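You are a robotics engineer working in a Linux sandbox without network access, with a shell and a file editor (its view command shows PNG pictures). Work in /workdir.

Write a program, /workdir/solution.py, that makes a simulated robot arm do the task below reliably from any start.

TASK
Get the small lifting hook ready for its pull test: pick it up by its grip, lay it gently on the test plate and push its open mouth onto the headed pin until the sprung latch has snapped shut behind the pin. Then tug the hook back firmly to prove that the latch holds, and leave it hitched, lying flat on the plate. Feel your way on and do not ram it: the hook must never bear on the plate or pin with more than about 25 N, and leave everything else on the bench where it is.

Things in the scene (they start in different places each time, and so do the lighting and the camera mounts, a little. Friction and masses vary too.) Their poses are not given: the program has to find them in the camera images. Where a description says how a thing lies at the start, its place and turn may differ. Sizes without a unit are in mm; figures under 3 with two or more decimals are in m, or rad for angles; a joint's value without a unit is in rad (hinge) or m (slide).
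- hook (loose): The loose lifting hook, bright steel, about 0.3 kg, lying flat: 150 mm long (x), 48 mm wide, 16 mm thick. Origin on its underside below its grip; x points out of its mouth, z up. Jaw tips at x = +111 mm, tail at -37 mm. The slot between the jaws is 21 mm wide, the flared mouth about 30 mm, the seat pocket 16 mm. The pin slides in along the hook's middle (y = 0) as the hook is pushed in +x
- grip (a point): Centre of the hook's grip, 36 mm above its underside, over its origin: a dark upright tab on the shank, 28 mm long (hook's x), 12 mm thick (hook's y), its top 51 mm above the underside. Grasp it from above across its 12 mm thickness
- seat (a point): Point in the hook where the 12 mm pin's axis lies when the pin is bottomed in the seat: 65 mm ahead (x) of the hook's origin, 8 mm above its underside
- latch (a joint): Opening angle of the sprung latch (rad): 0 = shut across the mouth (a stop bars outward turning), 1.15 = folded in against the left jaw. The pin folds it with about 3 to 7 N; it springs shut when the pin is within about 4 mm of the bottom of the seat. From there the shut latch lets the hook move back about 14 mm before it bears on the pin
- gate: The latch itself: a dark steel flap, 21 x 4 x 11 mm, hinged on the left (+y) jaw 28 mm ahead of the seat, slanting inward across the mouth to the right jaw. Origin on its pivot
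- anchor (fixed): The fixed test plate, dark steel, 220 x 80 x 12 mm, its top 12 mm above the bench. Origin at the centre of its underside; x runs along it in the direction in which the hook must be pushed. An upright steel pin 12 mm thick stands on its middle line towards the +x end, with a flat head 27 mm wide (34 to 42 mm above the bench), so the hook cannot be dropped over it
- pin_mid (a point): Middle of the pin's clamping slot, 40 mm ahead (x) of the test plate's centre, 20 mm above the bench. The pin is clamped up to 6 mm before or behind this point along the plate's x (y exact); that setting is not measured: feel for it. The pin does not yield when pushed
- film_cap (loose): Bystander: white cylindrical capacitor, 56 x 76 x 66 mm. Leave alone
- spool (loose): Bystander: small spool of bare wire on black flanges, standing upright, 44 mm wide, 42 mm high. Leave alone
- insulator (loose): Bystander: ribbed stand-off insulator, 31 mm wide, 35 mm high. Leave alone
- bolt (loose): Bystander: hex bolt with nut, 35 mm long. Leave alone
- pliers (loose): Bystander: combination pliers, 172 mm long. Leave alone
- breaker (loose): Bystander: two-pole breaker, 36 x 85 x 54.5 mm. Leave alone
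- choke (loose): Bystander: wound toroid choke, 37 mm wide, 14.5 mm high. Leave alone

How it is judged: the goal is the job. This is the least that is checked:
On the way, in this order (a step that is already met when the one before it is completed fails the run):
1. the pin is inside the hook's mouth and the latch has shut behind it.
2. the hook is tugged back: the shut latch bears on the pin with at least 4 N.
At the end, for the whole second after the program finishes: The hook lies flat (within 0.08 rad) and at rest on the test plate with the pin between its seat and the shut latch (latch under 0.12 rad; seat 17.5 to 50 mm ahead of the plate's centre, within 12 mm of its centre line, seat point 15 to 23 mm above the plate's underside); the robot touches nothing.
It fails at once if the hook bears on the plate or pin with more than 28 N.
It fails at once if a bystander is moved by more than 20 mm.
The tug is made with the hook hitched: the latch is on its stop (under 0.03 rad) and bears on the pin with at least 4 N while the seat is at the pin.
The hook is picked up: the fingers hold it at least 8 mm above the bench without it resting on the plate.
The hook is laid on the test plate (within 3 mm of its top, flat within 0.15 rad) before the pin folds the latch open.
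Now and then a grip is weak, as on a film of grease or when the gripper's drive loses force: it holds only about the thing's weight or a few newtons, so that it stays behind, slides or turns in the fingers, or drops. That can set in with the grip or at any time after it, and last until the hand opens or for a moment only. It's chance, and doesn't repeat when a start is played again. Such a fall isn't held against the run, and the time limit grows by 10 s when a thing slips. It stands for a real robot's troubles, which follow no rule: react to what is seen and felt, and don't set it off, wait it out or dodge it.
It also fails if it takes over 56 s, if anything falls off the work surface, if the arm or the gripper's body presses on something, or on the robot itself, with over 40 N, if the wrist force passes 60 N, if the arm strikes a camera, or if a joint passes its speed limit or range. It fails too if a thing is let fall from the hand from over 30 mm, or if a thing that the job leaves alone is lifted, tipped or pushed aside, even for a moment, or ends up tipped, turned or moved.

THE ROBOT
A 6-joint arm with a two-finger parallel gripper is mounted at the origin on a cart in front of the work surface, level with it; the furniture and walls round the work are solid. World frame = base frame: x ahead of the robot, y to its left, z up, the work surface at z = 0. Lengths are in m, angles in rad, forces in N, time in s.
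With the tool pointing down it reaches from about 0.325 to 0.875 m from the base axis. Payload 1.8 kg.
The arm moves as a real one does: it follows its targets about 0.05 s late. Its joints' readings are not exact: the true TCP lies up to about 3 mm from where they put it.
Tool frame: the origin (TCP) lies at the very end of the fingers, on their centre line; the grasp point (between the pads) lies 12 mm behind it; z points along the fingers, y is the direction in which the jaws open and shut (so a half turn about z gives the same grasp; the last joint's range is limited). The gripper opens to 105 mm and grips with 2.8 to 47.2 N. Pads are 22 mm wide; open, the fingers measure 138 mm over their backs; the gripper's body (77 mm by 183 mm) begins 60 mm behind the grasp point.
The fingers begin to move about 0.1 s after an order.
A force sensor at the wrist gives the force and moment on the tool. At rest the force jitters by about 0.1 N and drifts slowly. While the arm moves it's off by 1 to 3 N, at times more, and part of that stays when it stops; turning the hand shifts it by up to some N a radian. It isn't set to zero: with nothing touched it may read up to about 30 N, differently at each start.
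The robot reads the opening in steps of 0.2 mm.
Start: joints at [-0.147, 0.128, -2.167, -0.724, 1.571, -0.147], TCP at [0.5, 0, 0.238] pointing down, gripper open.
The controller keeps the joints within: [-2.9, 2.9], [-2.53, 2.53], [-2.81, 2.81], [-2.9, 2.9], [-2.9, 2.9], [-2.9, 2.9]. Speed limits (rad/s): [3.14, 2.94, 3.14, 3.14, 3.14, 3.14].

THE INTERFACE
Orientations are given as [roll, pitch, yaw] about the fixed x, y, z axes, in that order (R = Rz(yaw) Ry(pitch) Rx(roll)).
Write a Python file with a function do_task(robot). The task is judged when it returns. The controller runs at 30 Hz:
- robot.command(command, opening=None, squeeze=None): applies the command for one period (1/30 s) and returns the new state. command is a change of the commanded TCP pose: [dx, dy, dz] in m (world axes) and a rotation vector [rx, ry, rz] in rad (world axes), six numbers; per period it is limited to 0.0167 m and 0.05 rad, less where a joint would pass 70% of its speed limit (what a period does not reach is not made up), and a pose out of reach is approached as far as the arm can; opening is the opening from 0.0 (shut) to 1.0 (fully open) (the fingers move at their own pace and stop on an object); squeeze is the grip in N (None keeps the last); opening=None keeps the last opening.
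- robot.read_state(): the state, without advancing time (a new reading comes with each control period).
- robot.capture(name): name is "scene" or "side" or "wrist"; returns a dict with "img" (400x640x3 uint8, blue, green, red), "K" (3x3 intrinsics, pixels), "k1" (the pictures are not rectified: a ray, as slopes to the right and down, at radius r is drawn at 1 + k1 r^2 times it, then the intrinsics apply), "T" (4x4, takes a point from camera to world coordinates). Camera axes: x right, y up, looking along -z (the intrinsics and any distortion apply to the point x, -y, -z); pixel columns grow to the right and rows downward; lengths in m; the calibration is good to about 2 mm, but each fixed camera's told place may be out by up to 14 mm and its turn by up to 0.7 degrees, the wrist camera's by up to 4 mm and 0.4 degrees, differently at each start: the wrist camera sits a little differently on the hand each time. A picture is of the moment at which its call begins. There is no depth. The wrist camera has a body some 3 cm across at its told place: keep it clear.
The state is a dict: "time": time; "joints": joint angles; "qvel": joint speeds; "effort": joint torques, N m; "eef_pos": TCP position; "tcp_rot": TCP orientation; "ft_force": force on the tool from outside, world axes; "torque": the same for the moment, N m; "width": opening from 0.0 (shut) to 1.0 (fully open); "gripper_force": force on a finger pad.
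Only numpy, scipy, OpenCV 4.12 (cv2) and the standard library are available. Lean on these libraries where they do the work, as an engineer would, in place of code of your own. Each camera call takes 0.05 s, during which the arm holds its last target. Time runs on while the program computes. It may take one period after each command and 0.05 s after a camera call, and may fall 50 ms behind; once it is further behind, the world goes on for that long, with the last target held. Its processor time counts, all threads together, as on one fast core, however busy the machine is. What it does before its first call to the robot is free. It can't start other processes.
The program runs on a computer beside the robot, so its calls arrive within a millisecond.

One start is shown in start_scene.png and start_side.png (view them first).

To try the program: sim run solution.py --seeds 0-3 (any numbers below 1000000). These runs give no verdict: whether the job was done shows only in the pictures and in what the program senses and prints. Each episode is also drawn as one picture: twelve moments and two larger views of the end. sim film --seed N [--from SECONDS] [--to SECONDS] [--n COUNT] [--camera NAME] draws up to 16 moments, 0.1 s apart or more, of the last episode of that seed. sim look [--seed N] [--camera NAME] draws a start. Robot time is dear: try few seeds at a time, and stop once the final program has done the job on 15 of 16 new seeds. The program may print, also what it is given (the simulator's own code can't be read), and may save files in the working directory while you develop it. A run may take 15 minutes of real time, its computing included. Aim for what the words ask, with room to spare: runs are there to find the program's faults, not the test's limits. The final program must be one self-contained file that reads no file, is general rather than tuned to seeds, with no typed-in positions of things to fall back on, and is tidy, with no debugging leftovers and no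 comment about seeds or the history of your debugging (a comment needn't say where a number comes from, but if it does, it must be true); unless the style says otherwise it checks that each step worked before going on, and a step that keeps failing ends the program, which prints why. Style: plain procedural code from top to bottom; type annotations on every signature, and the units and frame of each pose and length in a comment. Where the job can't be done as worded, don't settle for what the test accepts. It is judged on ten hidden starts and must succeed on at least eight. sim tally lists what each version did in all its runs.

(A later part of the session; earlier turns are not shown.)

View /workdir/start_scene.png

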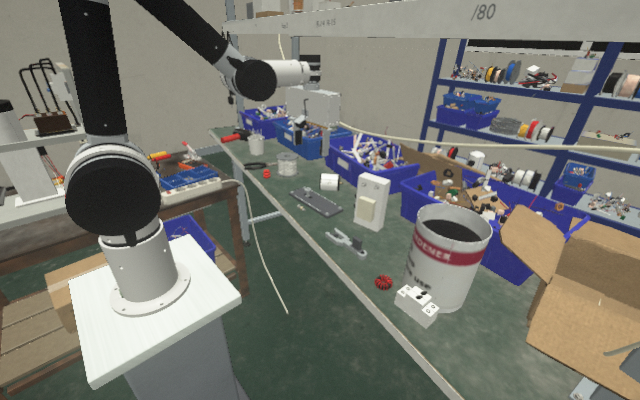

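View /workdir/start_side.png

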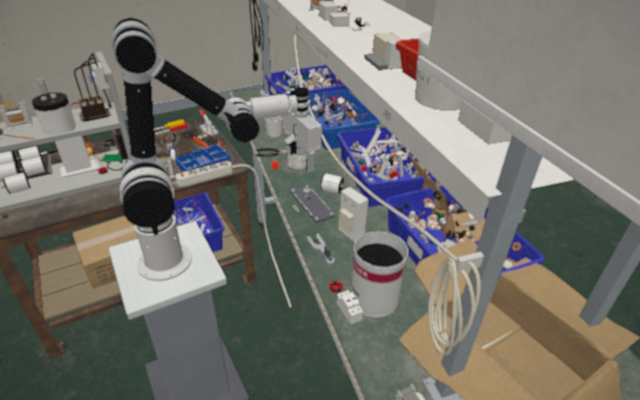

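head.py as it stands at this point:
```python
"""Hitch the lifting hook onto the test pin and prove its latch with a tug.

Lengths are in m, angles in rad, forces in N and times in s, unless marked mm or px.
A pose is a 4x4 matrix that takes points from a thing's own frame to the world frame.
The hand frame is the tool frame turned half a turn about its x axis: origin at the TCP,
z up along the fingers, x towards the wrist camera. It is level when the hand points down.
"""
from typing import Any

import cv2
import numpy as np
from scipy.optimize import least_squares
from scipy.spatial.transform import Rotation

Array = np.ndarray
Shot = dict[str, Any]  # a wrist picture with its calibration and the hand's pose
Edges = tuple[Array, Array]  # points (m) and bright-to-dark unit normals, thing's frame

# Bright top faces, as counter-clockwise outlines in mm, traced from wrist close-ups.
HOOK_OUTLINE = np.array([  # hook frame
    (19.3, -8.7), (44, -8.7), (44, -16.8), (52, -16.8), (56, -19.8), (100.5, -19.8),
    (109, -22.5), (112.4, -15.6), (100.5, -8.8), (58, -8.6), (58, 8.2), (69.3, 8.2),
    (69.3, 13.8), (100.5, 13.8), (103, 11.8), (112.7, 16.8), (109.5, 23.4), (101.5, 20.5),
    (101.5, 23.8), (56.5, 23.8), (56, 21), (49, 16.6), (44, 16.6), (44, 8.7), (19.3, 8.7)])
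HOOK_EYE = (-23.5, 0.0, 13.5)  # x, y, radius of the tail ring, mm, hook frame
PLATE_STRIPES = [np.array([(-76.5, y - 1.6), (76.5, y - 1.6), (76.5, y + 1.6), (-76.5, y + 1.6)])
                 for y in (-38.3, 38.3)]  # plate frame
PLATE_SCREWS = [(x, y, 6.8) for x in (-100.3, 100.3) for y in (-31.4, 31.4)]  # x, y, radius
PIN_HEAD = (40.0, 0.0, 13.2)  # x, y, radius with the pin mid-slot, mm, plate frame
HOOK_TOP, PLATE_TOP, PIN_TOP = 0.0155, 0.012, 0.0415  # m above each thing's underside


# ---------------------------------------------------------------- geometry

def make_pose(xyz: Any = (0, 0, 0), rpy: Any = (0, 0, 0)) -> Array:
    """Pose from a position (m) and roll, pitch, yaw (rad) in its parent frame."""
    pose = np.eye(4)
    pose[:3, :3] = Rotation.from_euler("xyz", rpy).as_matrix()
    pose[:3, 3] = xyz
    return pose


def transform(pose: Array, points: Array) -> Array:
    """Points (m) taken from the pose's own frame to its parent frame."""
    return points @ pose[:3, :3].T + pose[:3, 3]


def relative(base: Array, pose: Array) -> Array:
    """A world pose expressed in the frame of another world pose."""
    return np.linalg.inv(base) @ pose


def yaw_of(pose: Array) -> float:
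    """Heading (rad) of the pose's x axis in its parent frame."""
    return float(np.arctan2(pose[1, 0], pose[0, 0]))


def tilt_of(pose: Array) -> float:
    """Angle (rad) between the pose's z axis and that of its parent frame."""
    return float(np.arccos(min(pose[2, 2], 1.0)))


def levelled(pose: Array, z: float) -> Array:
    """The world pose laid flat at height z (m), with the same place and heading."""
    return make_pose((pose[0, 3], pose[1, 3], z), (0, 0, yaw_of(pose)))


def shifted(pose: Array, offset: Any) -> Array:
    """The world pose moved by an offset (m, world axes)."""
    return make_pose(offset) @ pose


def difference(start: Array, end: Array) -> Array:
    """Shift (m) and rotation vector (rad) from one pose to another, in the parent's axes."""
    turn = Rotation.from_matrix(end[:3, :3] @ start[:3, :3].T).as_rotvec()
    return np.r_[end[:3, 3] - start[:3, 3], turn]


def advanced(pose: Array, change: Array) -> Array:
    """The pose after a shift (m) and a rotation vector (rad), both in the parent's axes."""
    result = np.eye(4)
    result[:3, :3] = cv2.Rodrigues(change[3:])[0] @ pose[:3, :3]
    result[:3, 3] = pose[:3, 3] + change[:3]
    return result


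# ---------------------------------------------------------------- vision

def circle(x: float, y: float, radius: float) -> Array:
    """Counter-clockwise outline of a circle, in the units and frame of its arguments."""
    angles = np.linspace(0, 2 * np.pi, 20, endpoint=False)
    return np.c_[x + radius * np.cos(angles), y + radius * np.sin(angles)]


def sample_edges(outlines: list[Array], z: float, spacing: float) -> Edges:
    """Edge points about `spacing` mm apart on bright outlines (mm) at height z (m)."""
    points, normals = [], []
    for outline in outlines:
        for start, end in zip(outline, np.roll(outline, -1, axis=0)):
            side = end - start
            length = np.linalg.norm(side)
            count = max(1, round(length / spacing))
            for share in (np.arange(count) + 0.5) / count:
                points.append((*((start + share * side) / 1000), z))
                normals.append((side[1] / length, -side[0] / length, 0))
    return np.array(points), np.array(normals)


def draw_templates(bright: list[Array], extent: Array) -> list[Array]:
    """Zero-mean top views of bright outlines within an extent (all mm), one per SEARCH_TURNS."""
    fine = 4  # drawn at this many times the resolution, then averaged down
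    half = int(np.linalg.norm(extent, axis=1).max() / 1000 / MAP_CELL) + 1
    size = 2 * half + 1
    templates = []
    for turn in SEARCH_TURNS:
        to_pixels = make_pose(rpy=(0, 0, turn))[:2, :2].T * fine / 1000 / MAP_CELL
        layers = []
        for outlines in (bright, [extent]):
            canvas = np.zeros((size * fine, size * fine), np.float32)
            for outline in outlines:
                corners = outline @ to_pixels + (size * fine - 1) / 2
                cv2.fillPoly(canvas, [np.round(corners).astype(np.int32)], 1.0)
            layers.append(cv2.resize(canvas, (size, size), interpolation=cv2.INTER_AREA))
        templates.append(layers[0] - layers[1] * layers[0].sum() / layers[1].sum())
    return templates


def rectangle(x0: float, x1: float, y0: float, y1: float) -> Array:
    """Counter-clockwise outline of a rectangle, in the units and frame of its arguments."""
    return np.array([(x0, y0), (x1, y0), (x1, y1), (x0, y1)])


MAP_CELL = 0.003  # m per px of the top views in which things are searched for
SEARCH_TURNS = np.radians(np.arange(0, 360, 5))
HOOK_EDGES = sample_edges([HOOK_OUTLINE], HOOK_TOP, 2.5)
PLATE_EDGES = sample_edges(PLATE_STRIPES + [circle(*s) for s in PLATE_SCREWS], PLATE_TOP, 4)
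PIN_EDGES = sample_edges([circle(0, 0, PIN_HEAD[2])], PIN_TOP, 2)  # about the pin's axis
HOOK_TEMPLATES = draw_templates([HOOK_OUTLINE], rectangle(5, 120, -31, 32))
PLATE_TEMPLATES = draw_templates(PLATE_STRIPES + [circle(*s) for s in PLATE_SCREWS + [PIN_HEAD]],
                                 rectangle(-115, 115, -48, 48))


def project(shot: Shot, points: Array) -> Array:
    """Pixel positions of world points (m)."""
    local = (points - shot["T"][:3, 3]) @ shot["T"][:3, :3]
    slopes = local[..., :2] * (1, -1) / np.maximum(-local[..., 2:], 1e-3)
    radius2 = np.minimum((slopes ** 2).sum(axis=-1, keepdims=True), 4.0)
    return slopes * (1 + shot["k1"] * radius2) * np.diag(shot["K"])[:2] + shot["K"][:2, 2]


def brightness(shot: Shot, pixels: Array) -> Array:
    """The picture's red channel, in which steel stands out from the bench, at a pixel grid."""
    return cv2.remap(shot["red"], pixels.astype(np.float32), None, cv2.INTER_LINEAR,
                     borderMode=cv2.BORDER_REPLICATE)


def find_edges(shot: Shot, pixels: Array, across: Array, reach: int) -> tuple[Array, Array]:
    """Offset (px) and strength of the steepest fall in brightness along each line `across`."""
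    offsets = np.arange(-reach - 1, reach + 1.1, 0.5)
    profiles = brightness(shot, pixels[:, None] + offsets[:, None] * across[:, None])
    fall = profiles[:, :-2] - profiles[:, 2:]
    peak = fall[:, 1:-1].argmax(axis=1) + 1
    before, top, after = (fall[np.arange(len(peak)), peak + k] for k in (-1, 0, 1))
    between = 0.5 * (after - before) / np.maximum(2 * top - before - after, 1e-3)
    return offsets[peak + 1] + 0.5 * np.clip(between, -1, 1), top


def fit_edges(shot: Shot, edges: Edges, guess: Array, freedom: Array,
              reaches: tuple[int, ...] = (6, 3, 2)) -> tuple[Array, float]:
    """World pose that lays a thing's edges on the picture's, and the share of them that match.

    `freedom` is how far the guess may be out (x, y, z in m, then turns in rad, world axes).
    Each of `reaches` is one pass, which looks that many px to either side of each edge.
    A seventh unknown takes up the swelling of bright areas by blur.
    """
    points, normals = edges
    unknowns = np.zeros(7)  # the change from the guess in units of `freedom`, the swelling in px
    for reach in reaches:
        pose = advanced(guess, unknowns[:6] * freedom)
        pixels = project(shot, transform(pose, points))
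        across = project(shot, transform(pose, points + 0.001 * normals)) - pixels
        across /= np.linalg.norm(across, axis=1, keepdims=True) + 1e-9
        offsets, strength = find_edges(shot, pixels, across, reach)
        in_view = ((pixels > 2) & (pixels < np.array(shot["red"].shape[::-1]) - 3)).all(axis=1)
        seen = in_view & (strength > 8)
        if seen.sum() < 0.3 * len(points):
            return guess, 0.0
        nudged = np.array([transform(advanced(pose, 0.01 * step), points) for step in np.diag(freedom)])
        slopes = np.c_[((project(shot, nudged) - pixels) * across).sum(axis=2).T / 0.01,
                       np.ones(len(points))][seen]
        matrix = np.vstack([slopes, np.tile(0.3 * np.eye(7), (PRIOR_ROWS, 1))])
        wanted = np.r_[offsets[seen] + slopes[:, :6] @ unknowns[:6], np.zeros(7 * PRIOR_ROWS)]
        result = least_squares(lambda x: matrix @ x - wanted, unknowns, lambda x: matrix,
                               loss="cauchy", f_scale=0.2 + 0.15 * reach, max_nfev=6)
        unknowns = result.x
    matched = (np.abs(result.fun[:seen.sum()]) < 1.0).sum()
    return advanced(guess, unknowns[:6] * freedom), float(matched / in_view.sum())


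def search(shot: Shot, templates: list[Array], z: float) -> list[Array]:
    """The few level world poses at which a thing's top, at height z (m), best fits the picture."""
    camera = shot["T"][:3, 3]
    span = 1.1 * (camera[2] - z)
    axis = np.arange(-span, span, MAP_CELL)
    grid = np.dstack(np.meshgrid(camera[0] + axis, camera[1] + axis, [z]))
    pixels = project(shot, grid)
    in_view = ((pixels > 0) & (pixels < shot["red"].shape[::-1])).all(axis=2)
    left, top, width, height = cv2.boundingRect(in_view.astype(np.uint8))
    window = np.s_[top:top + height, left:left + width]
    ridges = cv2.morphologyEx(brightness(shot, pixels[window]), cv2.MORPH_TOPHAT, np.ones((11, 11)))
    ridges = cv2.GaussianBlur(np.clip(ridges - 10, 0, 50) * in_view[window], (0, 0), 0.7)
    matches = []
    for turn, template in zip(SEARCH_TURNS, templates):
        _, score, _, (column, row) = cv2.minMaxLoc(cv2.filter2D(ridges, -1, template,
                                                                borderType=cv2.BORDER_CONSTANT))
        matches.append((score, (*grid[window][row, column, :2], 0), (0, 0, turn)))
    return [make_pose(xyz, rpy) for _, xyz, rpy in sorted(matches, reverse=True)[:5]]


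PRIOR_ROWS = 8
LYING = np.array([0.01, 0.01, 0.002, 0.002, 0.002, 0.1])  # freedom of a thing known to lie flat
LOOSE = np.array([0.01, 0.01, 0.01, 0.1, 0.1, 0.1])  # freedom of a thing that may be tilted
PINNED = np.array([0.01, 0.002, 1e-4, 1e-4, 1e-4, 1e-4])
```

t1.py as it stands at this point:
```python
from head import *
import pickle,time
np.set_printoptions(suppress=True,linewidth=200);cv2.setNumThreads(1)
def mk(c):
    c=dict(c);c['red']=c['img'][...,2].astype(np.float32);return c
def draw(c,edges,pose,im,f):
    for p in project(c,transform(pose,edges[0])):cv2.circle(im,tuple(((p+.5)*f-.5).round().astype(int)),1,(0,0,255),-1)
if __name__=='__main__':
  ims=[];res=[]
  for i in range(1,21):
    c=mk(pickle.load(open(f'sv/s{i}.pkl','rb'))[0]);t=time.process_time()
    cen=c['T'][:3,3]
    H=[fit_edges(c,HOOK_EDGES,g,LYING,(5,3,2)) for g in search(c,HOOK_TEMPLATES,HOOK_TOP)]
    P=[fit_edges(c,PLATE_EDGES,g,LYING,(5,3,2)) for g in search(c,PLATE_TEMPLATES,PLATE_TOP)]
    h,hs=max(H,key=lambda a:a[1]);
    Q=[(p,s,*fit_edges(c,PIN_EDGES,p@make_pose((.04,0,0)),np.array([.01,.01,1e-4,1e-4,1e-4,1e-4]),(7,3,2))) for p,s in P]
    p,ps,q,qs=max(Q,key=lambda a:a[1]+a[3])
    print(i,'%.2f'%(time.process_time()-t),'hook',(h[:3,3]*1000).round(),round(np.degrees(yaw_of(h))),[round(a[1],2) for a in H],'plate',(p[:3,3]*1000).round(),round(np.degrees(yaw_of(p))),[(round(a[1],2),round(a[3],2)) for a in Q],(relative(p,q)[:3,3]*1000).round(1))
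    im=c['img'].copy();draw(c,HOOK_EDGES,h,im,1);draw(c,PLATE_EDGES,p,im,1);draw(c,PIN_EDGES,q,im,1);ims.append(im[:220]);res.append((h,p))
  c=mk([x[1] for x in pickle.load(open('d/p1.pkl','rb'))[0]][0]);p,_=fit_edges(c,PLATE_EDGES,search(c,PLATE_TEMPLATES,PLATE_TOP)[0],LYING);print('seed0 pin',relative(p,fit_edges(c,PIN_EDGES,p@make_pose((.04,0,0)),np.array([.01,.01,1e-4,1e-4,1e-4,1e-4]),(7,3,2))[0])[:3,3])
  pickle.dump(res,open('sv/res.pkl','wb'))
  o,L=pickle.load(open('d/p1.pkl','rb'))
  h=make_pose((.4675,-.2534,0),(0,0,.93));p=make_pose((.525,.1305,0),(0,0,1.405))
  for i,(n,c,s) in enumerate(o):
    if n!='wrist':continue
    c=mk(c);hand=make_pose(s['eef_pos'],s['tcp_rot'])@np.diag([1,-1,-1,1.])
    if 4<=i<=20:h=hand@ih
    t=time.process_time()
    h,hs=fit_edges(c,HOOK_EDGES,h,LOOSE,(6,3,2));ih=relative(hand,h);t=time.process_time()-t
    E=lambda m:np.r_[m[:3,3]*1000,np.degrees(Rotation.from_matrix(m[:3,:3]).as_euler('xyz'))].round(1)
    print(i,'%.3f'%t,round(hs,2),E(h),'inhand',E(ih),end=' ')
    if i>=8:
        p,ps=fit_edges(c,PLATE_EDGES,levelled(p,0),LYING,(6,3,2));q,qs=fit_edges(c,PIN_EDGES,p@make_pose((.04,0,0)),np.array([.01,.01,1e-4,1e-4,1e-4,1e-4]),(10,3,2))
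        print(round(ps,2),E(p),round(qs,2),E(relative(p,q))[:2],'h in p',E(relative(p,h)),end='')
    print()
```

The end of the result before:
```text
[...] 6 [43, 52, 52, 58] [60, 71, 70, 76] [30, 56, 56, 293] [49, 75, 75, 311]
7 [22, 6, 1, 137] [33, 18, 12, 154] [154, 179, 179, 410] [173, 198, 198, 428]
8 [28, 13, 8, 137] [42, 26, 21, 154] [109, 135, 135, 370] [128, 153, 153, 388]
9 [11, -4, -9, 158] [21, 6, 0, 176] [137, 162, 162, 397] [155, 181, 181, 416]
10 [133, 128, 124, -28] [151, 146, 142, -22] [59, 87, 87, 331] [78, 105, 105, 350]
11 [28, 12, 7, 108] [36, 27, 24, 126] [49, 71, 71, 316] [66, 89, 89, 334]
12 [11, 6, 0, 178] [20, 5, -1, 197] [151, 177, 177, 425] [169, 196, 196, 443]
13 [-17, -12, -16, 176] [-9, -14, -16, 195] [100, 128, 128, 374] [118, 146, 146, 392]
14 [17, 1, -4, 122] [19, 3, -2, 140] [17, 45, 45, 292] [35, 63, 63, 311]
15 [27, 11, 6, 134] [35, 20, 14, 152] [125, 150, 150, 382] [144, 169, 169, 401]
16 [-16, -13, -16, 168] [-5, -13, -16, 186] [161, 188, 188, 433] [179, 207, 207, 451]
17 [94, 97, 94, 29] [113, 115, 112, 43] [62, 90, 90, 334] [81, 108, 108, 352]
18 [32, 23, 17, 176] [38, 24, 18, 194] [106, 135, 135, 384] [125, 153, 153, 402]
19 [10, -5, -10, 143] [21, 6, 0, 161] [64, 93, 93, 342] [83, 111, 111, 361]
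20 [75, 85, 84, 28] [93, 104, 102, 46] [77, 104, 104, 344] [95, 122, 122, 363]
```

```bash
cd /workdir; cat > solution.py <<'E'
"""Hitch the lifting hook onto the test pin and prove its latch with a tug.

Lengths are in m, angles in rad, forces in N and times in s, unless marked mm or px.
A pose is a 4x4 matrix that takes points from a thing's own frame to its parent frame,
which is the world unless another is named. Besides the hook's and the plate's frames:
- the hand frame is the tool frame turned half a turn about its x axis: origin at the TCP,
  z up along the fingers, x towards the wrist camera; it is level when the hand points down;
- the pin frame is the plate's frame moved along its x axis to the pin's axis.
"""
from dataclasses import dataclass
from typing import Any

import cv2
import numpy as np
from scipy.optimize import least_squares
from scipy.spatial import ConvexHull
from scipy.spatial.transform import Rotation

Array = np.ndarray
Shot = dict[str, Any]  # a wrist picture with its calibration and the hand's world pose
Edges = tuple[Array, Array]  # points (m) and bright-to-dark unit normals, in a thing's frame

# Hook and plate, from their description.
GRIP_HEIGHT = 0.037  # m, hook frame: where the pads are centred, just above the grip's centre
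GRIP_THICKNESS = 0.012  # m
SEAT_X = 0.065  # m, hook frame: the pin's axis when bottomed in the seat
LATCH_X = 0.079  # m, hook frame: the pin's axis when it bears on the shut latch
HOOK_WEIGHT = 3.0  # N
PLATE_TOP = 0.012  # m above the bench
SLOT_X = 0.040  # m, plate frame: middle of the pin's slot

# Their bright top faces, traced from wrist close-ups; outlines run counter-clockwise.
HOOK_OUTLINE = np.array([  # mm, hook frame
    (19.3, -8.7), (44, -8.7), (44, -16.8), (52, -16.8), (56, -19.8), (100.5, -19.8),
    (109, -22.5), (112.4, -15.6), (100.5, -8.8), (58, -8.6), (58, 8.2), (69.3, 8.2),
    (69.3, 13.8), (100.5, 13.8), (103, 11.8), (112.7, 16.8), (109.5, 23.4), (101.5, 20.5),
    (101.5, 23.8), (56.5, 23.8), (56, 21), (49, 16.6), (44, 16.6), (44, 8.7), (19.3, 8.7)])
STRIPES = [(-76.5, 76.5, y - 1.6, y + 1.6) for y in (-38.3, 38.3)]  # mm, plate frame: x, y ranges
SCREWS = [(x, y, 6.8) for x in (-100.3, 100.3) for y in (-31.4, 31.4)]  # mm, plate frame: x, y, r
PIN_HEAD_RADIUS = 13.2  # mm
HOOK_TOP = 0.0155  # m, hook frame: height of the outline
PIN_TOP = 0.0415  # m, pin frame: height of the head's rim

# The hand and the way it is moved.
PERIOD = 1 / 30  # s
STROKE = 0.105  # m between the pads when fully open
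OPEN_WIDTH = 0.044  # m between the pads when they straddle the grip
PAD_HEIGHT = 0.012  # m, hand frame: the grasp point
SOFT_SQUEEZE, FIRM_SQUEEZE = 6.0, 45.0  # N
LOOKOUTS = [(0.45, -0.03, 0.228), (0.44, -0.13, 0.228), (0.45, 0.07, 0.228)]  # m, world: TCP
HOVER = 0.045  # m above the grasp, at which the fingertips clear the grip
CARRY_HEIGHT = 0.026  # m, world: the hook's underside in transit, low in case it drops
STAND_OFF = 0.135  # m, pin frame: the hook's origin is laid down this far short of the pin
PIN_LINE = -0.0005  # m, hook frame: y along which the pin enters, clear of the pocket's step
GRASP_MARGIN, TRAVEL_MARGIN = 0.010, 0.018  # m wanted between the hand and the fixtures
ATTEMPTS = 5

# Forces, N.
TOUCH_FORCE = 2.0  # shows that the hook has come down on something
PROOF_FORCE = 11.0  # push into the seat, and tug on the latch
BUMP_FORCE = 15.0  # stops a move through free space
OVERLOAD = 20.0  # stops the hook's sliding on the plate

# How far a guessed pose may be out: x, y, z (m) and turns about them (rad), world axes.
LYING = np.array([0.01, 0.01, 0.002, 0.002, 0.002, 0.1])
LOOSE = np.array([0.01, 0.01, 0.01, 0.1, 0.1, 0.1])
SLIDING = np.array([0.01, 0.01, 1e-4, 1e-4, 1e-4, 1e-4])
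GOOD_MATCH = 0.62  # share of a thing's edges that must be found in the picture
MAP_CELL = 0.003  # m per px of the top views in which things are searched for
SEARCH_TURNS = np.radians(np.arange(0, 360, 6))  # rad, world headings tried in a search


class Setback(Exception):
    """A step did not work; the message says why."""


@dataclass
class Arm:
    """What the program keeps about the robot from one call to the next."""
    robot: Any
    state: dict[str, Any]  # the latest reading
    target: Array  # commanded hand pose, world frame
    held: Array | None = None  # the gripped hook's pose in the hand frame
    unloaded: Array | None = None  # N, world axes: wrist reading with the hook's weight taken off


# ------------------------------------------------------------------ geometry

def make_pose(xyz: Any = (0, 0, 0), rpy: Any = (0, 0, 0)) -> Array:
    """Pose from a position (m) and roll, pitch, yaw (rad) in its parent frame."""
    pose = np.eye(4)
    pose[:3, :3] = Rotation.from_euler("xyz", rpy).as_matrix()
    pose[:3, 3] = xyz
    return pose


def transform(pose: Array, points: Array) -> Array:
    """Points (m) taken from the pose's own frame to its parent frame."""
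    return points @ pose[:3, :3].T + pose[:3, 3]


def relative(base: Array, pose: Array) -> Array:
    """A world pose expressed in the frame of the world pose `base`."""
    return np.linalg.inv(base) @ pose


def yaw_of(pose: Array) -> float:
    """Heading (rad) of the pose's x axis in its parent frame."""
    return float(np.arctan2(pose[1, 0], pose[0, 0]))


def tilt_of(pose: Array) -> float:
    """Angle (rad) between the pose's z axis and that of its parent frame."""
    return float(np.arccos(min(pose[2, 2], 1.0)))


def levelled(pose: Array, z: float) -> Array:
    """The world pose laid flat at world height z (m), with the same place and heading."""
    return make_pose((pose[0, 3], pose[1, 3], z), (0, 0, yaw_of(pose)))


def raised(pose: Array, height: float) -> Array:
    """The world pose moved up by a height (m)."""
    return make_pose((0, 0, height)) @ pose


def difference(start: Array, end: Array) -> Array:
    """Shift (m) and rotation vector (rad) from one world pose to another, in world axes."""
    turn = Rotation.from_matrix(end[:3, :3] @ start[:3, :3].T).as_rotvec()
    return np.r_[end[:3, 3] - start[:3, 3], turn]


def advanced(pose: Array, change: Array) -> Array:
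    """The world pose after a shift (m) and a rotation vector (rad), in world axes."""
    result = np.eye(4)
    result[:3, :3] = cv2.Rodrigues(change[3:])[0] @ pose[:3, :3]
    result[:3, 3] = pose[:3, 3] + change[:3]
    return result


def circle(x: float, y: float, radius: float) -> Array:
    """Counter-clockwise outline of a circle, in the units and frame of its arguments."""
    angles = np.linspace(0, 2 * np.pi, 20, endpoint=False)
    return np.c_[x + radius * np.cos(angles), y + radius * np.sin(angles)]


def rectangle(x0: float, x1: float, y0: float, y1: float) -> Array:
    """Counter-clockwise outline of a rectangle, in the units and frame of its arguments."""
    return np.array([(x0, y0), (x1, y0), (x1, y1), (x0, y1)])


def sample_edges(outlines: list[Array], z: float, spacing: float) -> Edges:
    """Points about `spacing` mm apart on outlines (mm) at height z (m), in the outlines' frame."""
    points, normals = [], []
    for outline in outlines:
        for start, end in zip(outline, np.roll(outline, -1, axis=0)):
            side = end - start
            length = np.linalg.norm(side)
            count = max(1, round(length / spacing))
            for share in (np.arange(count) + 0.5) / count:
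                points.append((*((start + share * side) / 1000), z))
                normals.append((side[1] / length, -side[0] / length, 0))
    return np.array(points), np.array(normals)


# ------------------------------------------------------------------ keeping clear of the fixtures

def prism(footprint: Any, top: float) -> Array:
    """Face planes of an upright prism with a convex footprint and a top (m, world frame)."""
    return ConvexHull([(x, y, z) for x, y in footprint for z in (-1.0, top)]).equations


# Keep-out zones round the tall bench fixtures, which never move; m, world frame, triangulated
# from pictures: the white switch box, its cover, its terminal studs, and the tin.
FIXTURES = [
    prism([(0.580, -0.127), (0.596, -0.219), (0.635, -0.213), (0.619, -0.120)], 0.175),
    prism([(0.563, -0.150), (0.572, -0.203), (0.600, -0.200), (0.600, -0.146)], 0.113),
    prism([(0.569, -0.150), (0.577, -0.203), (0.600, -0.200), (0.600, -0.146)], 0.165),
    prism(circle(0.505, -0.460, 0.078), 0.215)]
# Points round the gripper's body and the wrist camera; m, hand frame.
HAND_POINTS = np.vstack(
    [sample_edges([rectangle(-38.5, 38.5, -91.5, 91.5)], z, 8)[0] for z in (0.072, 0.1, 0.125, 0.15, 0.18)]
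    + [sample_edges([circle(84, 12, 20)], z, 8)[0] for z in (0.135, 0.17)])


def clearance(hand: Array) -> float:
    """Gap (m) between the fixtures and the hand at a world pose; negative if they overlap."""
    points = transform(hand, HAND_POINTS)
    return min((points @ planes[:, :3].T + planes[:, 3]).max(axis=1).min() for planes in FIXTURES)


def plan_grasp(hook: Array) -> Array:
    """World pose of the hand on the grip of a hook at a world pose, leaning as little as it can."""
    leans = [(roll, pitch) for roll in np.radians(np.arange(-22, 23, 2))
             for pitch in np.radians(np.arange(0, 16, 5))]
    for roll, pitch in sorted(leans, key=lambda lean: abs(lean[0]) + 0.5 * lean[1]):
        hand = hook @ make_pose((0, 0, GRIP_HEIGHT), (roll, pitch, 0)) @ make_pose((0, 0, -PAD_HEIGHT))
        if clearance(hand) >= GRASP_MARGIN:
            return hand
    raise Setback("the hook lies too close to a fixture for the hand to reach its grip")


def route_cost(route: list[Array]) -> float:
    """Length (m) of a route of world hand poses, plus a penalty for passing near the fixtures."""
    cost = 0.0
    for start, end in zip(route, route[1:]):
        change = difference(start, end)
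        length = np.linalg.norm(change[:3])
        gaps = np.array([clearance(advanced(start, share * change)) for share in np.linspace(0, 1, 9)])
        cost += length * (1 + 1000 * np.maximum(TRAVEL_MARGIN - gaps, 0).mean())
    return cost


def plan_route(start: Array, goal: Array) -> list[Array]:
    """World hand poses that lead to the goal: straight, or round a corner nearer the robot."""
    routes = [[start, goal]]
    change = difference(start, goal)
    if route_cost(routes[0]) > 1.05 * np.linalg.norm(change[:3]):
        for share in (0.4, 0.6, 0.8, 1.0):
            for back in (0.0, 0.015, 0.03, 0.045):  # m, world -x
                corner = advanced(start, share * change)
                corner[0, 3] = min(start[0, 3], goal[0, 3]) - back
                routes.append([start, corner, goal])
    return min(routes, key=route_cost)[1:]


# ------------------------------------------------------------------ vision

def draw_templates(bright: list[Array], extent: Array) -> list[Array]:
    """Zero-mean top views, one per search turn, of bright outlines in an extent (mm, own frame)."""
    fine = 4  # drawn at this many times the resolution, then averaged down
    size = 2 * int(np.linalg.norm(extent, axis=1).max() / 1000 / MAP_CELL) + 3  # px
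    templates = []
    for turn in SEARCH_TURNS:
        to_pixels = make_pose(rpy=(0, 0, turn))[:2, :2].T * fine / 1000 / MAP_CELL
        layers = []
        for outlines in (bright, [extent]):
            canvas = np.zeros((size * fine, size * fine), np.float32)
            for outline in outlines:
                corners = outline @ to_pixels + (size * fine - 1) / 2
                cv2.fillPoly(canvas, [np.round(corners).astype(np.int32)], 1.0)
            layers.append(cv2.resize(canvas, (size, size), interpolation=cv2.INTER_AREA))
        templates.append(layers[0] - layers[1] * layers[0].sum() / layers[1].sum())
    return templates


PLATE_MARKS = [rectangle(*stripe) for stripe in STRIPES] + [circle(*screw) for screw in SCREWS]
HOOK_EDGES = sample_edges([HOOK_OUTLINE], HOOK_TOP, 2.5)
PLATE_EDGES = sample_edges(PLATE_MARKS, PLATE_TOP, 4)
PIN_EDGES = sample_edges([circle(0, 0, PIN_HEAD_RADIUS)], PIN_TOP, 2)
HOOK_TEMPLATES = draw_templates([HOOK_OUTLINE], rectangle(5, 120, -31, 32))
PLATE_TEMPLATES = draw_templates(PLATE_MARKS + [circle(1000 * SLOT_X, 0, PIN_HEAD_RADIUS)],
                                 rectangle(-115, 115, -48, 48))


def project(shot: Shot, points: Array) -> Array:
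    """Pixel positions of world points (m)."""
    local = (points - shot["T"][:3, 3]) @ shot["T"][:3, :3]
    slopes = local[..., :2] * (1, -1) / np.maximum(-local[..., 2:], 1e-3)
    radius2 = np.minimum((slopes ** 2).sum(axis=-1, keepdims=True), 4.0)
    return slopes * (1 + shot["k1"] * radius2) * np.diag(shot["K"])[:2] + shot["K"][:2, 2]


def in_picture(shot: Shot, pixels: Array) -> Array:
    """Which of the pixel positions lie inside the picture."""
    return ((pixels > 2) & (pixels < np.array(shot["red"].shape[::-1]) - 3)).all(axis=-1)


def brightness(shot: Shot, pixels: Array) -> Array:
    """The picture's red channel, in which steel stands out from the bench, on a pixel grid."""
    return cv2.remap(shot["red"], pixels.astype(np.float32), None, cv2.INTER_LINEAR,
                     borderMode=cv2.BORDER_REPLICATE)


def find_edges(shot: Shot, pixels: Array, across: Array, reach: int) -> tuple[Array, Array]:
    """Offset (px) and strength of the steepest fall in brightness along each line `across`."""
    offsets = np.arange(-reach - 1, reach + 1.1, 0.5)
    profiles = brightness(shot, pixels[:, None] + offsets[:, None] * across[:, None])
    fall = profiles[:, :-2] - profiles[:, 2:]
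    peak = fall[:, 1:-1].argmax(axis=1) + 1
    before, top, after = (fall[np.arange(len(peak)), peak + k] for k in (-1, 0, 1))
    between = 0.5 * (after - before) / np.maximum(2 * top - before - after, 1e-3)
    return offsets[peak + 1] + 0.5 * np.clip(between, -1, 1), top


def fit_edges(shot: Shot, edges: Edges, guess: Array, freedom: Array,
              reaches: tuple[int, ...] = (6, 3, 2)) -> tuple[Array, float]:
    """World pose that lays a thing's edges on the picture's, and the share of them that match.

    Each of `reaches` is one linearised pass, which looks that many px to either side of the
    edges. Besides the pose, one unknown takes up the swelling of bright areas by blur.
    """
    points, normals = edges
    unknowns = np.zeros(7)  # the change from the guess in units of `freedom`, the swelling in px
    prior = np.tile(0.3 * np.eye(7), (8, 1))  # many weak rows, which the robust loss leaves alone
    for reach in reaches:
        pose = advanced(guess, unknowns[:6] * freedom)
        pixels = project(shot, transform(pose, points))
        across = project(shot, transform(pose, points + 0.001 * normals)) - pixels
        across /= np.linalg.norm(across, axis=1, keepdims=True) + 1e-9
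        offsets, strength = find_edges(shot, pixels, across, reach)
        in_view = in_picture(shot, pixels)
        seen = in_view & (strength > 8)
        if seen.sum() < 0.3 * len(points):
            return guess, 0.0
        nudged = np.array([transform(advanced(pose, 0.01 * step), points) for step in np.diag(freedom)])
        slopes = ((project(shot, nudged) - pixels) * across).sum(axis=2).T[seen] / 0.01
        matrix = np.vstack([np.c_[slopes, np.ones(len(slopes))], prior])
        wanted = np.r_[offsets[seen] + slopes @ unknowns[:6], np.zeros(len(prior))]
        result = least_squares(lambda x: matrix @ x - wanted, unknowns, lambda x: matrix.copy(),
                               loss="cauchy", f_scale=0.2 + 0.15 * reach, max_nfev=6)
        unknowns = result.x
    matched = (np.abs(result.fun[:seen.sum()]) < 1.0).sum()
    return advanced(guess, unknowns[:6] * freedom), float(matched / in_view.sum())


def search(shot: Shot, templates: list[Array], z: float) -> list[Array]:
    """Level world poses, best first, for a thing whose top is at world height z (m)."""
    camera = shot["T"][:3, 3]
    axis = np.arange(-1.1 * camera[2], 1.1 * camera[2], MAP_CELL)
    grid = np.dstack(np.meshgrid(camera[0] + axis, camera[1] + axis, [z]))  # m, world frame
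    pixels = project(shot, grid)
    in_view = in_picture(shot, pixels)
    left, top, width, height = cv2.boundingRect(in_view.astype(np.uint8))
    window = np.s_[top:top + height, left:left + width]
    ridges = cv2.morphologyEx(brightness(shot, pixels[window]), cv2.MORPH_TOPHAT, np.ones((11, 11)))
    ridges = cv2.GaussianBlur(np.clip(ridges - 10, 0, 50) * in_view[window], (0, 0), 0.7)
    matches = []
    for turn, template in zip(SEARCH_TURNS, templates):
        scores = cv2.filter2D(ridges, -1, template, borderType=cv2.BORDER_CONSTANT)
        _, score, _, (column, row) = cv2.minMaxLoc(scores)
        matches.append((score, (*grid[window][row, column, :2], 0), (0, 0, turn)))
    return [make_pose(xyz, rpy) for _, xyz, rpy in sorted(matches, reverse=True)[:8]]


def see_hook(shot: Shot, guesses: list[Array]) -> Array | None:
    """The hook's world pose near one of the guessed world poses, or None if it isn't there."""
    for guess in guesses:
        hook, match = fit_edges(shot, HOOK_EDGES, guess, LOOSE, (10, 6, 3, 2))
        if match > GOOD_MATCH:
            if tilt_of(hook) < 0.06:  # about the fit's own scatter, so take it to be flat
                hook, _ = fit_edges(shot, HOOK_EDGES, levelled(hook, hook[2, 3]), LYING, (3, 2))
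            return hook
    return None


def see_plate(shot: Shot) -> tuple[Array, float] | None:
    """The plate's world pose and the pin's x (m, plate frame), or None if they aren't seen."""
    for guess in search(shot, PLATE_TEMPLATES, PLATE_TOP):
        plate, match = fit_edges(shot, PLATE_EDGES, guess, LYING)
        pin, pin_match = fit_edges(shot, PIN_EDGES, plate @ make_pose((SLOT_X, 0, 0)), SLIDING, (7, 3, 2))
        if min(match, pin_match) > 0.75:
            return levelled(plate, 0.0), float(relative(plate, pin)[0, 3])
    return None


# ------------------------------------------------------------------ moving the arm

def hand_pose(state: dict[str, Any]) -> Array:
    """The hand's measured world pose."""
    return make_pose(state["eef_pos"], state["tcp_rot"]) @ np.diag([1.0, -1.0, -1.0, 1.0])


def hand_for(arm: Arm, hook: Array) -> Array:
    """World pose of the hand that puts the gripped hook at a world pose."""
    return hook @ np.linalg.inv(arm.held)


def take_shot(arm: Arm) -> Shot:
    """A picture from the wrist camera."""
    hand = hand_pose(arm.robot.read_state())
    shot = arm.robot.capture("wrist")
    return {**shot, "red": shot["img"][..., 2].astype(np.float32), "hand": hand}


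def step_to(arm: Arm, pose: Array, width: float | None = None, squeeze: float | None = None) -> None:
    """Command one period's motion towards a world hand pose, and a width (m) and squeeze (N)."""
    change = difference(arm.target, pose)
    change /= max(1.0, np.linalg.norm(change[:3]) / 0.015, np.linalg.norm(change[3:]) / 0.045)
    opening = None if width is None else width / STROKE
    arm.state = arm.robot.command(change.tolist(), opening=opening, squeeze=squeeze)
    arm.target = advanced(arm.target, change)


def rest(arm: Arm, periods: int) -> Array:
    """Hold still for some periods and return the mean wrist force (N, world axes)."""
    forces = []
    for _ in range(periods):
        step_to(arm, arm.target)
        forces.append(arm.state["ft_force"])
    return np.mean(forces, axis=0)


def settle(arm: Arm) -> None:
    """Give the hand a moment to catch up with its target."""
    for _ in range(15):
        rest(arm, 1)
        if np.linalg.norm(difference(hand_pose(arm.state), arm.target)[:3]) < 0.0015:
            break
    rest(arm, 2)


def check_grip(arm: Arm) -> None:
    """Make sure that the fingers still press on something as thick as the grip."""
    if abs(arm.state["width"] * STROKE - GRIP_THICKNESS) > 0.003:
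        raise Setback("the fingers are not closed on the hook's grip")
    if arm.state["gripper_force"] < 0.25 * FIRM_SQUEEZE:
        raise Setback("the fingers have lost their force")


def watch_hook(arm: Arm) -> Array:
    """The gripped hook's world pose as the camera sees it; a setback if it has slipped."""
    shot = take_shot(arm)
    expected = shot["hand"] @ arm.held
    hook, match = fit_edges(shot, HOOK_EDGES, expected, LOOSE, (7, 3))
    was, now = (project(shot, transform(pose, HOOK_EDGES[0])) for pose in (expected, hook))
    turn = np.linalg.norm(difference(expected, hook)[3:])
    if match < 0.5 or np.linalg.norm(now - was, axis=1).max() > 7 or turn > 0.09:
        raise Setback("the hook has slipped in the fingers")
    return hook


def move(arm: Arm, goal: Array, speed: float) -> None:
    """Take the hand straight to a world pose at a top speed (m/s), minding the hook and bumps."""
    start, change = arm.target, difference(arm.target, goal)
    turn_rate = 1.1 if arm.held is None else 0.55  # rad/s at most
    duration = max(0.3, 1.5 * np.linalg.norm(change[:3]) / speed, 1.5 * np.linalg.norm(change[3:]) / turn_rate)
    arm.state = arm.robot.read_state()
    began, force = arm.state["time"], arm.state["ft_force"]
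    periods = 0
    while np.abs(difference(arm.target, goal)).max() > 1e-6:
        phase = min((arm.robot.read_state()["time"] + PERIOD - began) / duration, 1.0)
        step_to(arm, advanced(start, phase ** 2 * (3 - 2 * phase) * change))
        periods += 1
        if np.linalg.norm(arm.state["ft_force"] - force) > BUMP_FORCE:
            raise Setback("the hand or the hook has bumped into something")
        if arm.held is not None:
            check_grip(arm)
            if periods % 4 == 0:
                watch_hook(arm)


def travel(arm: Arm, goal: Array, speed: float) -> None:
    """Take the hand round the fixtures to a world pose at a top speed (m/s)."""
    for pose in plan_route(arm.target, goal):
        move(arm, pose, speed)
    settle(arm)


def rise_to(arm: Arm, z: float) -> None:
    """Lift the TCP straight up to world height z (m), if it is lower."""
    if arm.target[2, 3] < z - 0.002:
        move(arm, raised(arm.target, z - arm.target[2, 3]), 0.15)


def set_fingers(arm: Arm, width: float, squeeze: float) -> None:
    """Drive the fingers to a width (m) with a squeeze (N) and wait until they stop."""
    step_to(arm, arm.target, width, squeeze)
    rest(arm, 5)
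    for _ in range(20):
        before = arm.state["width"]
        rest(arm, 2)
        if abs(arm.state["width"] - before) * STROKE < 0.0005:
            break


# ------------------------------------------------------------------ the steps of the job

def find_plate(arm: Arm) -> tuple[Array, float]:
    """Look over the bench for the plate's world pose and the pin's x (m, plate frame)."""
    for lookout in LOOKOUTS:
        travel(arm, make_pose(lookout), 0.2)
        found = see_plate(take_shot(arm))
        if found is not None:
            return found
    raise Setback("the test plate is not in sight")


def find_hook(arm: Arm, guesses: list[Array]) -> Array:
    """The hook's world pose: near the guessed world poses, in view from here, or from above."""
    for lookout in [None] + LOOKOUTS:
        if lookout is not None:
            rise_to(arm, 0.09)
            travel(arm, make_pose(lookout), 0.3)
        shot = take_shot(arm)
        hook = see_hook(shot, guesses)
        if hook is None:
            hook = see_hook(shot, search(shot, HOOK_TEMPLATES, HOOK_TOP))
        if hook is not None:
            return hook
    raise Setback("the hook is not in sight")


def resting(hook: Array) -> Array:
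    """A seen world pose of the hook, at the exact height of the bench or plate if flat on one."""
    if tilt_of(hook) > 0.03:
        return hook
    return levelled(hook, PLATE_TOP if hook[2, 3] > PLATE_TOP / 2 else 0.0)


def reach_grip(arm: Arm, hook: Array) -> None:
    """Put the open fingers on either side of the grip of a hook at a world pose."""
    step_to(arm, arm.target, OPEN_WIDTH, FIRM_SQUEEZE)
    grasp = plan_grasp(resting(hook))
    change = difference(arm.target, grasp)
    if np.linalg.norm(change[:3]) > 0.015 or np.linalg.norm(change[3:]) > 0.35:
        rise_to(arm, grasp[2, 3] + HOVER)
        travel(arm, raised(grasp, HOVER), 0.3)
        hook = see_hook(take_shot(arm), [hook])
        if hook is None:
            raise Setback("the hook is not where it was seen before")
        grasp = plan_grasp(resting(hook))
    move(arm, grasp, 0.08)
    settle(arm)


def take_hold(arm: Arm, hook: Array) -> None:
    """Grip a hook that lies at a world pose, and measure how it sits in the hand."""
    reach_grip(arm, hook)
    arm.unloaded = rest(arm, 3)
    set_fingers(arm, 0.0, SOFT_SQUEEZE)
    # A hand that leans sideways rolls the hook onto its edge, so it rises as it tightens.
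    roll = np.arcsin(relative(hook, arm.target)[2, 1])
    start = arm.target
    for share in np.linspace(0.125, 1, 8):
        step_to(arm, raised(start, share * 0.025 * abs(roll)),
                squeeze=SOFT_SQUEEZE + share * (FIRM_SQUEEZE - SOFT_SQUEEZE))
    rest(arm, 5)
    check_grip(arm)
    shot = take_shot(arm)
    on_pads = make_pose((0, 0, GRIP_HEIGHT), (roll, 0, 0)) @ make_pose((0, 0, -GRIP_HEIGHT))
    hook = see_hook(shot, [hook @ on_pads])
    if hook is None:
        raise Setback("the hook is not seen in the fingers")
    arm.held = relative(shot["hand"], hook)


def let_go(arm: Arm) -> None:
    """Open the fingers and make sure that they are open."""
    arm.held = None
    set_fingers(arm, OPEN_WIDTH, FIRM_SQUEEZE)
    if arm.state["width"] * STROKE < OPEN_WIDTH - 0.005:
        raise Setback("the fingers do not open")


def pin_pose(plate: Array, pin_x: float) -> Array:
    """World pose of the pin frame, from the plate's world pose and the pin's x (m) on it."""
    return plate @ make_pose((pin_x, 0, 0))


def faces_pin(hook: Array, pin: Array) -> bool:
    """Whether a hook lies flat on the plate with its mouth towards or round the pin (world poses)."""
    x, y = relative(hook, pin)[:2, 3]  # m, hook frame: the pin's axis
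    return bool(tilt_of(hook) < 0.06 and hook[2, 3] > PLATE_TOP / 2
                and abs(yaw_of(relative(pin, hook))) < 0.2
                and SEAT_X - 0.005 < x < STAND_OFF + 0.01 and abs(y) < 0.012)


def lined_up(pin: Array, short: float, z: float) -> Array:
    """World pose of a hook aimed at the pin, its origin `short` (m) before it at world height z (m)."""
    return pin @ make_pose((-short, -PIN_LINE, z))


def look_at_plate(arm: Arm, plate: Array) -> Array:
    """The plate's world pose, refined from close by."""
    plate, match = fit_edges(take_shot(arm), PLATE_EDGES, plate, LYING, (12, 6, 3, 2))
    if match < GOOD_MATCH:
        raise Setback("the test plate is not where it was seen before")
    return levelled(plate, 0.0)


def lower_until_felt(arm: Arm, lowest: float, speed: float, force: float) -> bool:
    """Lower the TCP at a speed (m/s) until a force (N) pushes back or it is at world z `lowest` (m)."""
    free = rest(arm, 4)[2]
    while arm.target[2, 3] > lowest:
        step_to(arm, raised(arm.target, -speed * PERIOD))
        if arm.state["ft_force"][2] - free > force:
            return True
    return False


def lay_on_plate(arm: Arm, plate: Array, pin_x: float) -> bool:
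    """Carry the gripped hook to the plate (world pose) and lay it before the pin (x in m on it).

    Returns whether the hook is known to lie flat: it came straight off the bench in an
    upright hand and met the plate one plate's thickness higher.
    """
    gripped = hand_pose(arm.state)
    hook = gripped @ arm.held
    move(arm, raised(arm.target, CARRY_HEIGHT - max(hook[2, 3], 0.0)), 0.08)
    watch_hook(arm)
    pin = pin_pose(plate, pin_x)
    travel(arm, hand_for(arm, lined_up(pin, STAND_OFF, CARRY_HEIGHT)), 0.17)
    pin = pin_pose(look_at_plate(arm, plate), pin_x)
    move(arm, hand_for(arm, lined_up(pin, STAND_OFF, PLATE_TOP + 0.007)), 0.03)
    settle(arm)
    arm.unloaded = rest(arm, 3) + (0, 0, HOOK_WEIGHT)
    watch_hook(arm)
    if not lower_until_felt(arm, arm.target[2, 3] - 0.016, 0.006, TOUCH_FORCE):
        raise Setback("the hook has not met the plate")
    watch_hook(arm)
    climb = arm.state["eef_pos"][2] - gripped[2, 3]
    return bool(tilt_of(gripped) < 0.02 and abs(climb - PLATE_TOP) < 0.002)


def slide_step(arm: Arm, pin: Array, speed: float, z: float) -> float:
    """Slide the hook for one period along the plate, and return the force against it (N).

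    `pin` is the pin's world pose, `speed` (m/s) is along its x axis and `z` (m, world) is the
    TCP's height with the hook on the plate. The hook slows down as the force against it grows,
    and gives way sideways and up or down so that it rests lightly on the plate.
    """
    force = (arm.state["ft_force"] - arm.unloaded) @ pin[:3, :3]  # N, pin frame
    if np.linalg.norm(force + (0, 0, HOOK_WEIGHT)) > OVERLOAD:
        raise Setback("the hook bears too hard on the plate or pin")
    against = -np.sign(speed) * force[0]
    forward = speed * PERIOD * np.clip((PROOF_FORCE + 2 - against) / 7, -0.5, 1)
    sideways = 2e-5 * (force[1] - np.clip(force[1], -4, 4))
    upward = 2e-5 * (force[2] - np.clip(force[2], -1.5, 0.5))
    if arm.state["eef_pos"][2] > z + 0.001:
        upward = min(upward, 0.0)
    step_to(arm, make_pose(pin[:3, :3] @ (forward, sideways, upward)) @ arm.target)
    check_grip(arm)
    return float(against)


def slide_until_held(arm: Arm, pin: Array, stop_x: float, what: str) -> None:
    """Slide the hook until `what` bears on the pin (world pose) with the proof force.

    That is expected when the pin's axis is at `stop_x` (m, hook frame).
    """
    z = arm.state["eef_pos"][2]
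    sense = np.sign(relative(hand_pose(arm.state) @ arm.held, pin)[0, 3] - stop_x)
    pressed = 0  # periods in a row at the proof force
    for period in range(450):
        to_go = sense * (relative(hand_pose(arm.state) @ arm.held, pin)[0, 3] - stop_x)  # m
        if to_go < -0.008:
            raise Setback(f"{what} has not stopped the hook")
        against = slide_step(arm, pin, sense * np.interp(to_go, (0.004, 0.009), (0.006, 0.017)), z)
        pressed = pressed + 1 if against > PROOF_FORCE - 1 else 0
        if period % 8 == 7:
            watch_hook(arm)
        if pressed >= 8:
            if abs(relative(watch_hook(arm), pin)[0, 3] - stop_x) > 0.005:
                raise Setback(f"the hook has jammed before {what} met the pin")
            return
    raise Setback(f"{what} has not come to bear on the pin")


def hitch(arm: Arm, plate: Array, pin_x: float) -> None:
    """Push the hook home on the pin (x in m on the plate's world pose), tug it and ease it off."""
    pin = pin_pose(plate, pin_x)
    hook = arm.target @ arm.held
    short = relative(hook, pin)[0, 3]
    aimed = hand_for(arm, lined_up(pin, short, hook[2, 3]))
    if np.linalg.norm(difference(arm.target, aimed)[:3]) > 0.0007:
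        move(arm, aimed, 0.01)
    slide_until_held(arm, pin, SEAT_X, "the seat")
    slide_until_held(arm, pin, LATCH_X, "the latch")
    z = arm.state["eef_pos"][2]
    for _ in range(60):
        if relative(hand_pose(arm.state) @ arm.held, pin)[0, 3] < LATCH_X - 0.005:
            break
        slide_step(arm, pin, 0.012, z)


def confirm_hitched(arm: Arm, hook: Array, plate: Array, pin_x: float) -> None:
    """Make sure that the hook, last at a world pose, lies flat with the pin behind its latch."""
    hook = find_hook(arm, [hook])
    pin = pin_pose(look_at_plate(arm, plate), pin_x)
    if not faces_pin(hook, pin) or relative(hook, pin)[0, 3] > LATCH_X + 0.004:
        raise Setback("the hook does not lie hitched on the plate")


def put_down(arm: Arm, pin: Array) -> None:
    """After a setback, stop, ease what is still in the fingers onto its support and let go."""
    step_to(arm, hand_pose(arm.robot.read_state()))
    if arm.held is not None and arm.state["width"] * STROKE > GRIP_THICKNESS / 2:
        x, y = relative(pin, arm.target)[:2, 3]  # m, pin frame: the TCP
        support = PLATE_TOP if x > -STAND_OFF - 0.01 and abs(y) < 0.04 else 0.0
        lowest = support + GRIP_HEIGHT - PAD_HEIGHT + 0.002
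        if arm.target[2, 3] > lowest:
            step_to(arm, arm.target, squeeze=SOFT_SQUEEZE)
            lower_until_felt(arm, lowest, 0.025, 6.0)
    let_go(arm)


def do_task(robot: Any) -> None:
    """Find the hook and the plate, hitch the hook, and start over from where it lies on a setback."""
    state = robot.read_state()
    arm = Arm(robot, state, hand_pose(state))
    try:
        plate, pin_x = find_plate(arm)  # world pose; m, plate frame
        guesses = []  # world poses at which the hook may be
        for _ in range(ATTEMPTS):
            hook = find_hook(arm, guesses)
            try:
                take_hold(arm, hook)
                if not faces_pin(hook, pin_pose(plate, pin_x)) and not lay_on_plate(arm, plate, pin_x):
                    hook = hand_pose(arm.state) @ arm.held
                    let_go(arm)  # so that it settles flat
                    take_hold(arm, find_hook(arm, [hook]))
                plate = look_at_plate(arm, plate)
                hitch(arm, plate, pin_x)
                hook = hand_pose(arm.state) @ arm.held
                let_go(arm)
                rise_to(arm, arm.target[2, 3] + 0.015)
                confirm_hitched(arm, hook, plate, pin_x)
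                print("The hook is hitched and its latch has held the tug.")
                return
            except Setback as setback:
                print(f"At {arm.state['time']:.1f} s {setback}.")
                if arm.held is not None:
                    hook = hand_pose(arm.state) @ arm.held
                put_down(arm, pin_pose(plate, pin_x))
                guesses = [levelled(hook, 0.0), levelled(hook, PLATE_TOP)]
        print(f"Giving up after {ATTEMPTS} attempts.")
    except Setback as setback:
        print(f"Giving up: {setback}.")
E
cat > wrap.txt <<'E'


import pickle as _pk, time as _tm, os as _os
_task=do_task
_EV=[]
def _trace(name):
    f=globals()[name]
    def g(*a,**k):
        t=_R.r.read_state()['time']
        _R.phase=name
        try:
            r=f(*a,**k)
        finally:
            _EV.append((name,round(t,1),round(_R.r.read_state()['time'],1)))
        if name=='lay_on_plate':print('flat',r)
        if name=='take_hold':
            print('held',(a[0].held[:3,3]*1000).round(1),np.degrees(Rotation.from_matrix(a[0].held[:3,:3]).as_euler('xyz')).round(1),'hand',np.degrees(Rotation.from_matrix(a[0].target[:3,:3]).as_euler('xyz')).round(1),'hook',(a[1][:3,3]*1000).round(1))
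        if name=='slide_until_held':
            print(a[3],'pin in hook',(relative(hand_pose(a[0].state)@a[0].held,a[1])[:2,3]*1000).round(1),'F',((a[0].state['ft_force']-a[0].unloaded)@a[1][:3,:3]).round(1))
        return r
    globals()[name]=g
for _n in 'find_plate find_hook take_hold lay_on_plate slide_until_held hitch confirm_hitched put_down'.split():_trace(_n)
_fe=fit_edges
_FITS=[]
def fit_edges(shot,edges,guess,freedom,reaches=(6,3,2)):
    p,m=_fe(shot,edges,guess,freedom,reaches)
    if reaches==(7,3):
        was,now=(project(shot,transform(q,HOOK_EDGES[0])) for q in (guess,p))
        _FITS.append((_R.r.read_state()['time'],m,np.linalg.norm(now-was,axis=1).max(),np.linalg.norm(difference(guess,p)[3:])))
    return p,m
class _P:
    def __init__(s,r):s.r=r;s.log=[];s.shots=[];s.phase='';s.arm=None;s.sq=45;s.fault=None;s.t0=None;s.done=False
    def read_state(s):return s.r.read_state()
    def capture(s,n):
        st=s.r.read_state();c=s.r.capture(n);s.shots.append((st,{**c,'img':cv2.imencode('.png',c['img'],[cv2.IMWRITE_PNG_COMPRESSION,0])[1] if 0 else c['img']}));return c
    def command(s,c,opening=None,squeeze=None):
        if squeeze is not None:s.sq=squeeze
        #FAULT
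        st=s.r.command(c,opening=opening,squeeze=squeeze)
        a=s.arm;u=a.unloaded if a.unloaded is not None else st['ft_force']
        s.log.append([st['time'],*a.target[:3,3],*st['eef_pos'],*st['tcp_rot'],*(st['ft_force']-u),st['width']*105,st['gripper_force'],s.phase in('slide_until_held','hitch'),a.held is not None]);return st
_Arm=Arm
def Arm(*a):
    _R.arm=_Arm(*a);return _R.arm
def do_task(robot):
    global _R
    _R=_P(robot);_EV.clear();_FITS.clear()
    try:_task(_R)
    finally:
        L=np.array(_R.log,float);F=np.array(_FITS)
        print(' '.join(f'{n}:{a}-{b}' for n,a,b in _EV))
        m=L[:,15]>0
        if m.any():print('max slide force %.1f, horiz %.1f, plate %.1f'%(np.linalg.norm(L[m,10:13]+[0,0,3.3],axis=1).max(),np.linalg.norm(L[m,10:12],axis=1).max(),L[m,12].max()+3.3),end=' ')
        if len(F):print('watch min match %.2f max px %.1f turn %.3f'%(F[:,1].min(),F[:,2].max(),F[:,3].max()),end=' ')
        n=f'd/r{int(_tm.time()*10)%1000000}.pkl'
        print('clear %.0f'%(1000*min(clearance(hand_pose({'eef_pos':r[4:7],'tcp_rot':r[7:10]})) for r in L[::3])),n)
        _pk.dump((L,F,_R.shots),open(n,'wb'))
E
cat > t3.py <<'E'
from solution import *
import pickle,time
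np.set_printoptions(suppress=True,linewidth=200)
for i in range(1,21):
    c,s=pickle.load(open(f'sv/s{i}.pkl','rb'));c['red']=c['img'][...,2].astype(np.float32);t=time.process_time()
    p,px=see_plate(c);h=see_hook(c,search(c,HOOK_TEMPLATES,HOOK_TOP));t1=time.process_time()
    g=plan_grasp(resting(h));r1=[make_pose(LOOKOUTS[0])]+plan_route(make_pose(LOOKOUTS[0]),raised(g,HOVER))
    e=Rotation.from_matrix(relative(h,g)[:3,:3]).as_euler('xyz')
    held=np.linalg.inv(make_pose((0,0,GRIP_HEIGHT),(0,e[1],0))@make_pose((0,0,-PAD_HEIGHT)))
    r2=[raised(g,.026)]+plan_route(raised(g,.026),lined_up(pin_pose(p,px),STAND_OFF,.026)@np.linalg.inv(held));t2=time.process_time()
    mc=lambda r:round(1000*min(clearance(advanced(a,u*difference(a,b))) for a,b in zip(r,r[1:]) for u in np.linspace(0,1,40)))
    print(i,'%.2f %.2f'%(t1-t,t2-t1),round(px*1000,1),'z%.1f t%.3f'%(h[2,3]*1000,tilt_of(h)),np.degrees(e[:2]).round(),len(r1),mc(r1),mc(r2),[(x[:2,3]*1000).round().tolist() for x in r2])
E
OMP_NUM_THREADS=1 python3 t3.py
```

```text
1 0.99 0.28 42.3 z-2.1 t0.000 [-0. -0.] 3 19 4 [[490.0, -256.0], [445.0, -112.0], [525.0, 103.0]]
2 0.92 0.22 40.1 z1.5 t0.000 [-0. -0.] 2 27 25 [[449.0, -266.0], [434.0, -94.0], [539.0, 20.0]]
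3 1.04 0.40 34.2 z0.4 t0.000 [-10.  -0.] 3 18 18 [[480.0, -213.0], [435.0, -120.0], [559.0, 19.0]]
4 1.08 0.20 40.8 z-4.5 t0.000 [-0. -0.] 2 35 21 [[442.0, -232.0], [442.0, -110.0], [531.0, 72.0]]
5 1.10 0.37 34.8 z-1.6 t0.000 [-0.  0.] 3 16 14 [[457.0, -276.0], [412.0, -117.0], [548.0, -11.0]]
6 1.15 0.23 39.4 z-0.3 t0.000 [-0. -0.] 2 20 11 [[477.0, -283.0], [432.0, -55.0], [552.0, -55.0]]
7 1.08 0.28 40.3 z-0.9 t0.000 [-8. -0.] 3 16 16 [[471.0, -171.0], [426.0, -75.0], [573.0, 68.0]]
8 1.00 0.31 44.5 z-0.6 t0.000 [-0.  0.] 3 16 10 [[464.0, -162.0], [419.0, -86.0], [539.0, 28.0]]
9 1.04 0.21 42.4 z-0.7 t0.000 [-18.  -0.] 2 18 17 [[478.0, -160.0], [463.0, -75.0], [571.0, 54.0]]
Traceback (most recent call last):
  File "/workdir/t3.py", line 7, in <module>
    g=plan_grasp(resting(h));r1=[make_pose(LOOKOUTS[0])]+plan_route(make_pose(LOOKOUTS[0]),raised(g,HOVER))
  File "/workdir/solution.py", line 200, in plan_grasp
    raise Setback("the hook lies too close to a fixture for the hand to reach its grip")
solution.Setback: the hook lies too close to a fixture for the hand to reach its grip
```

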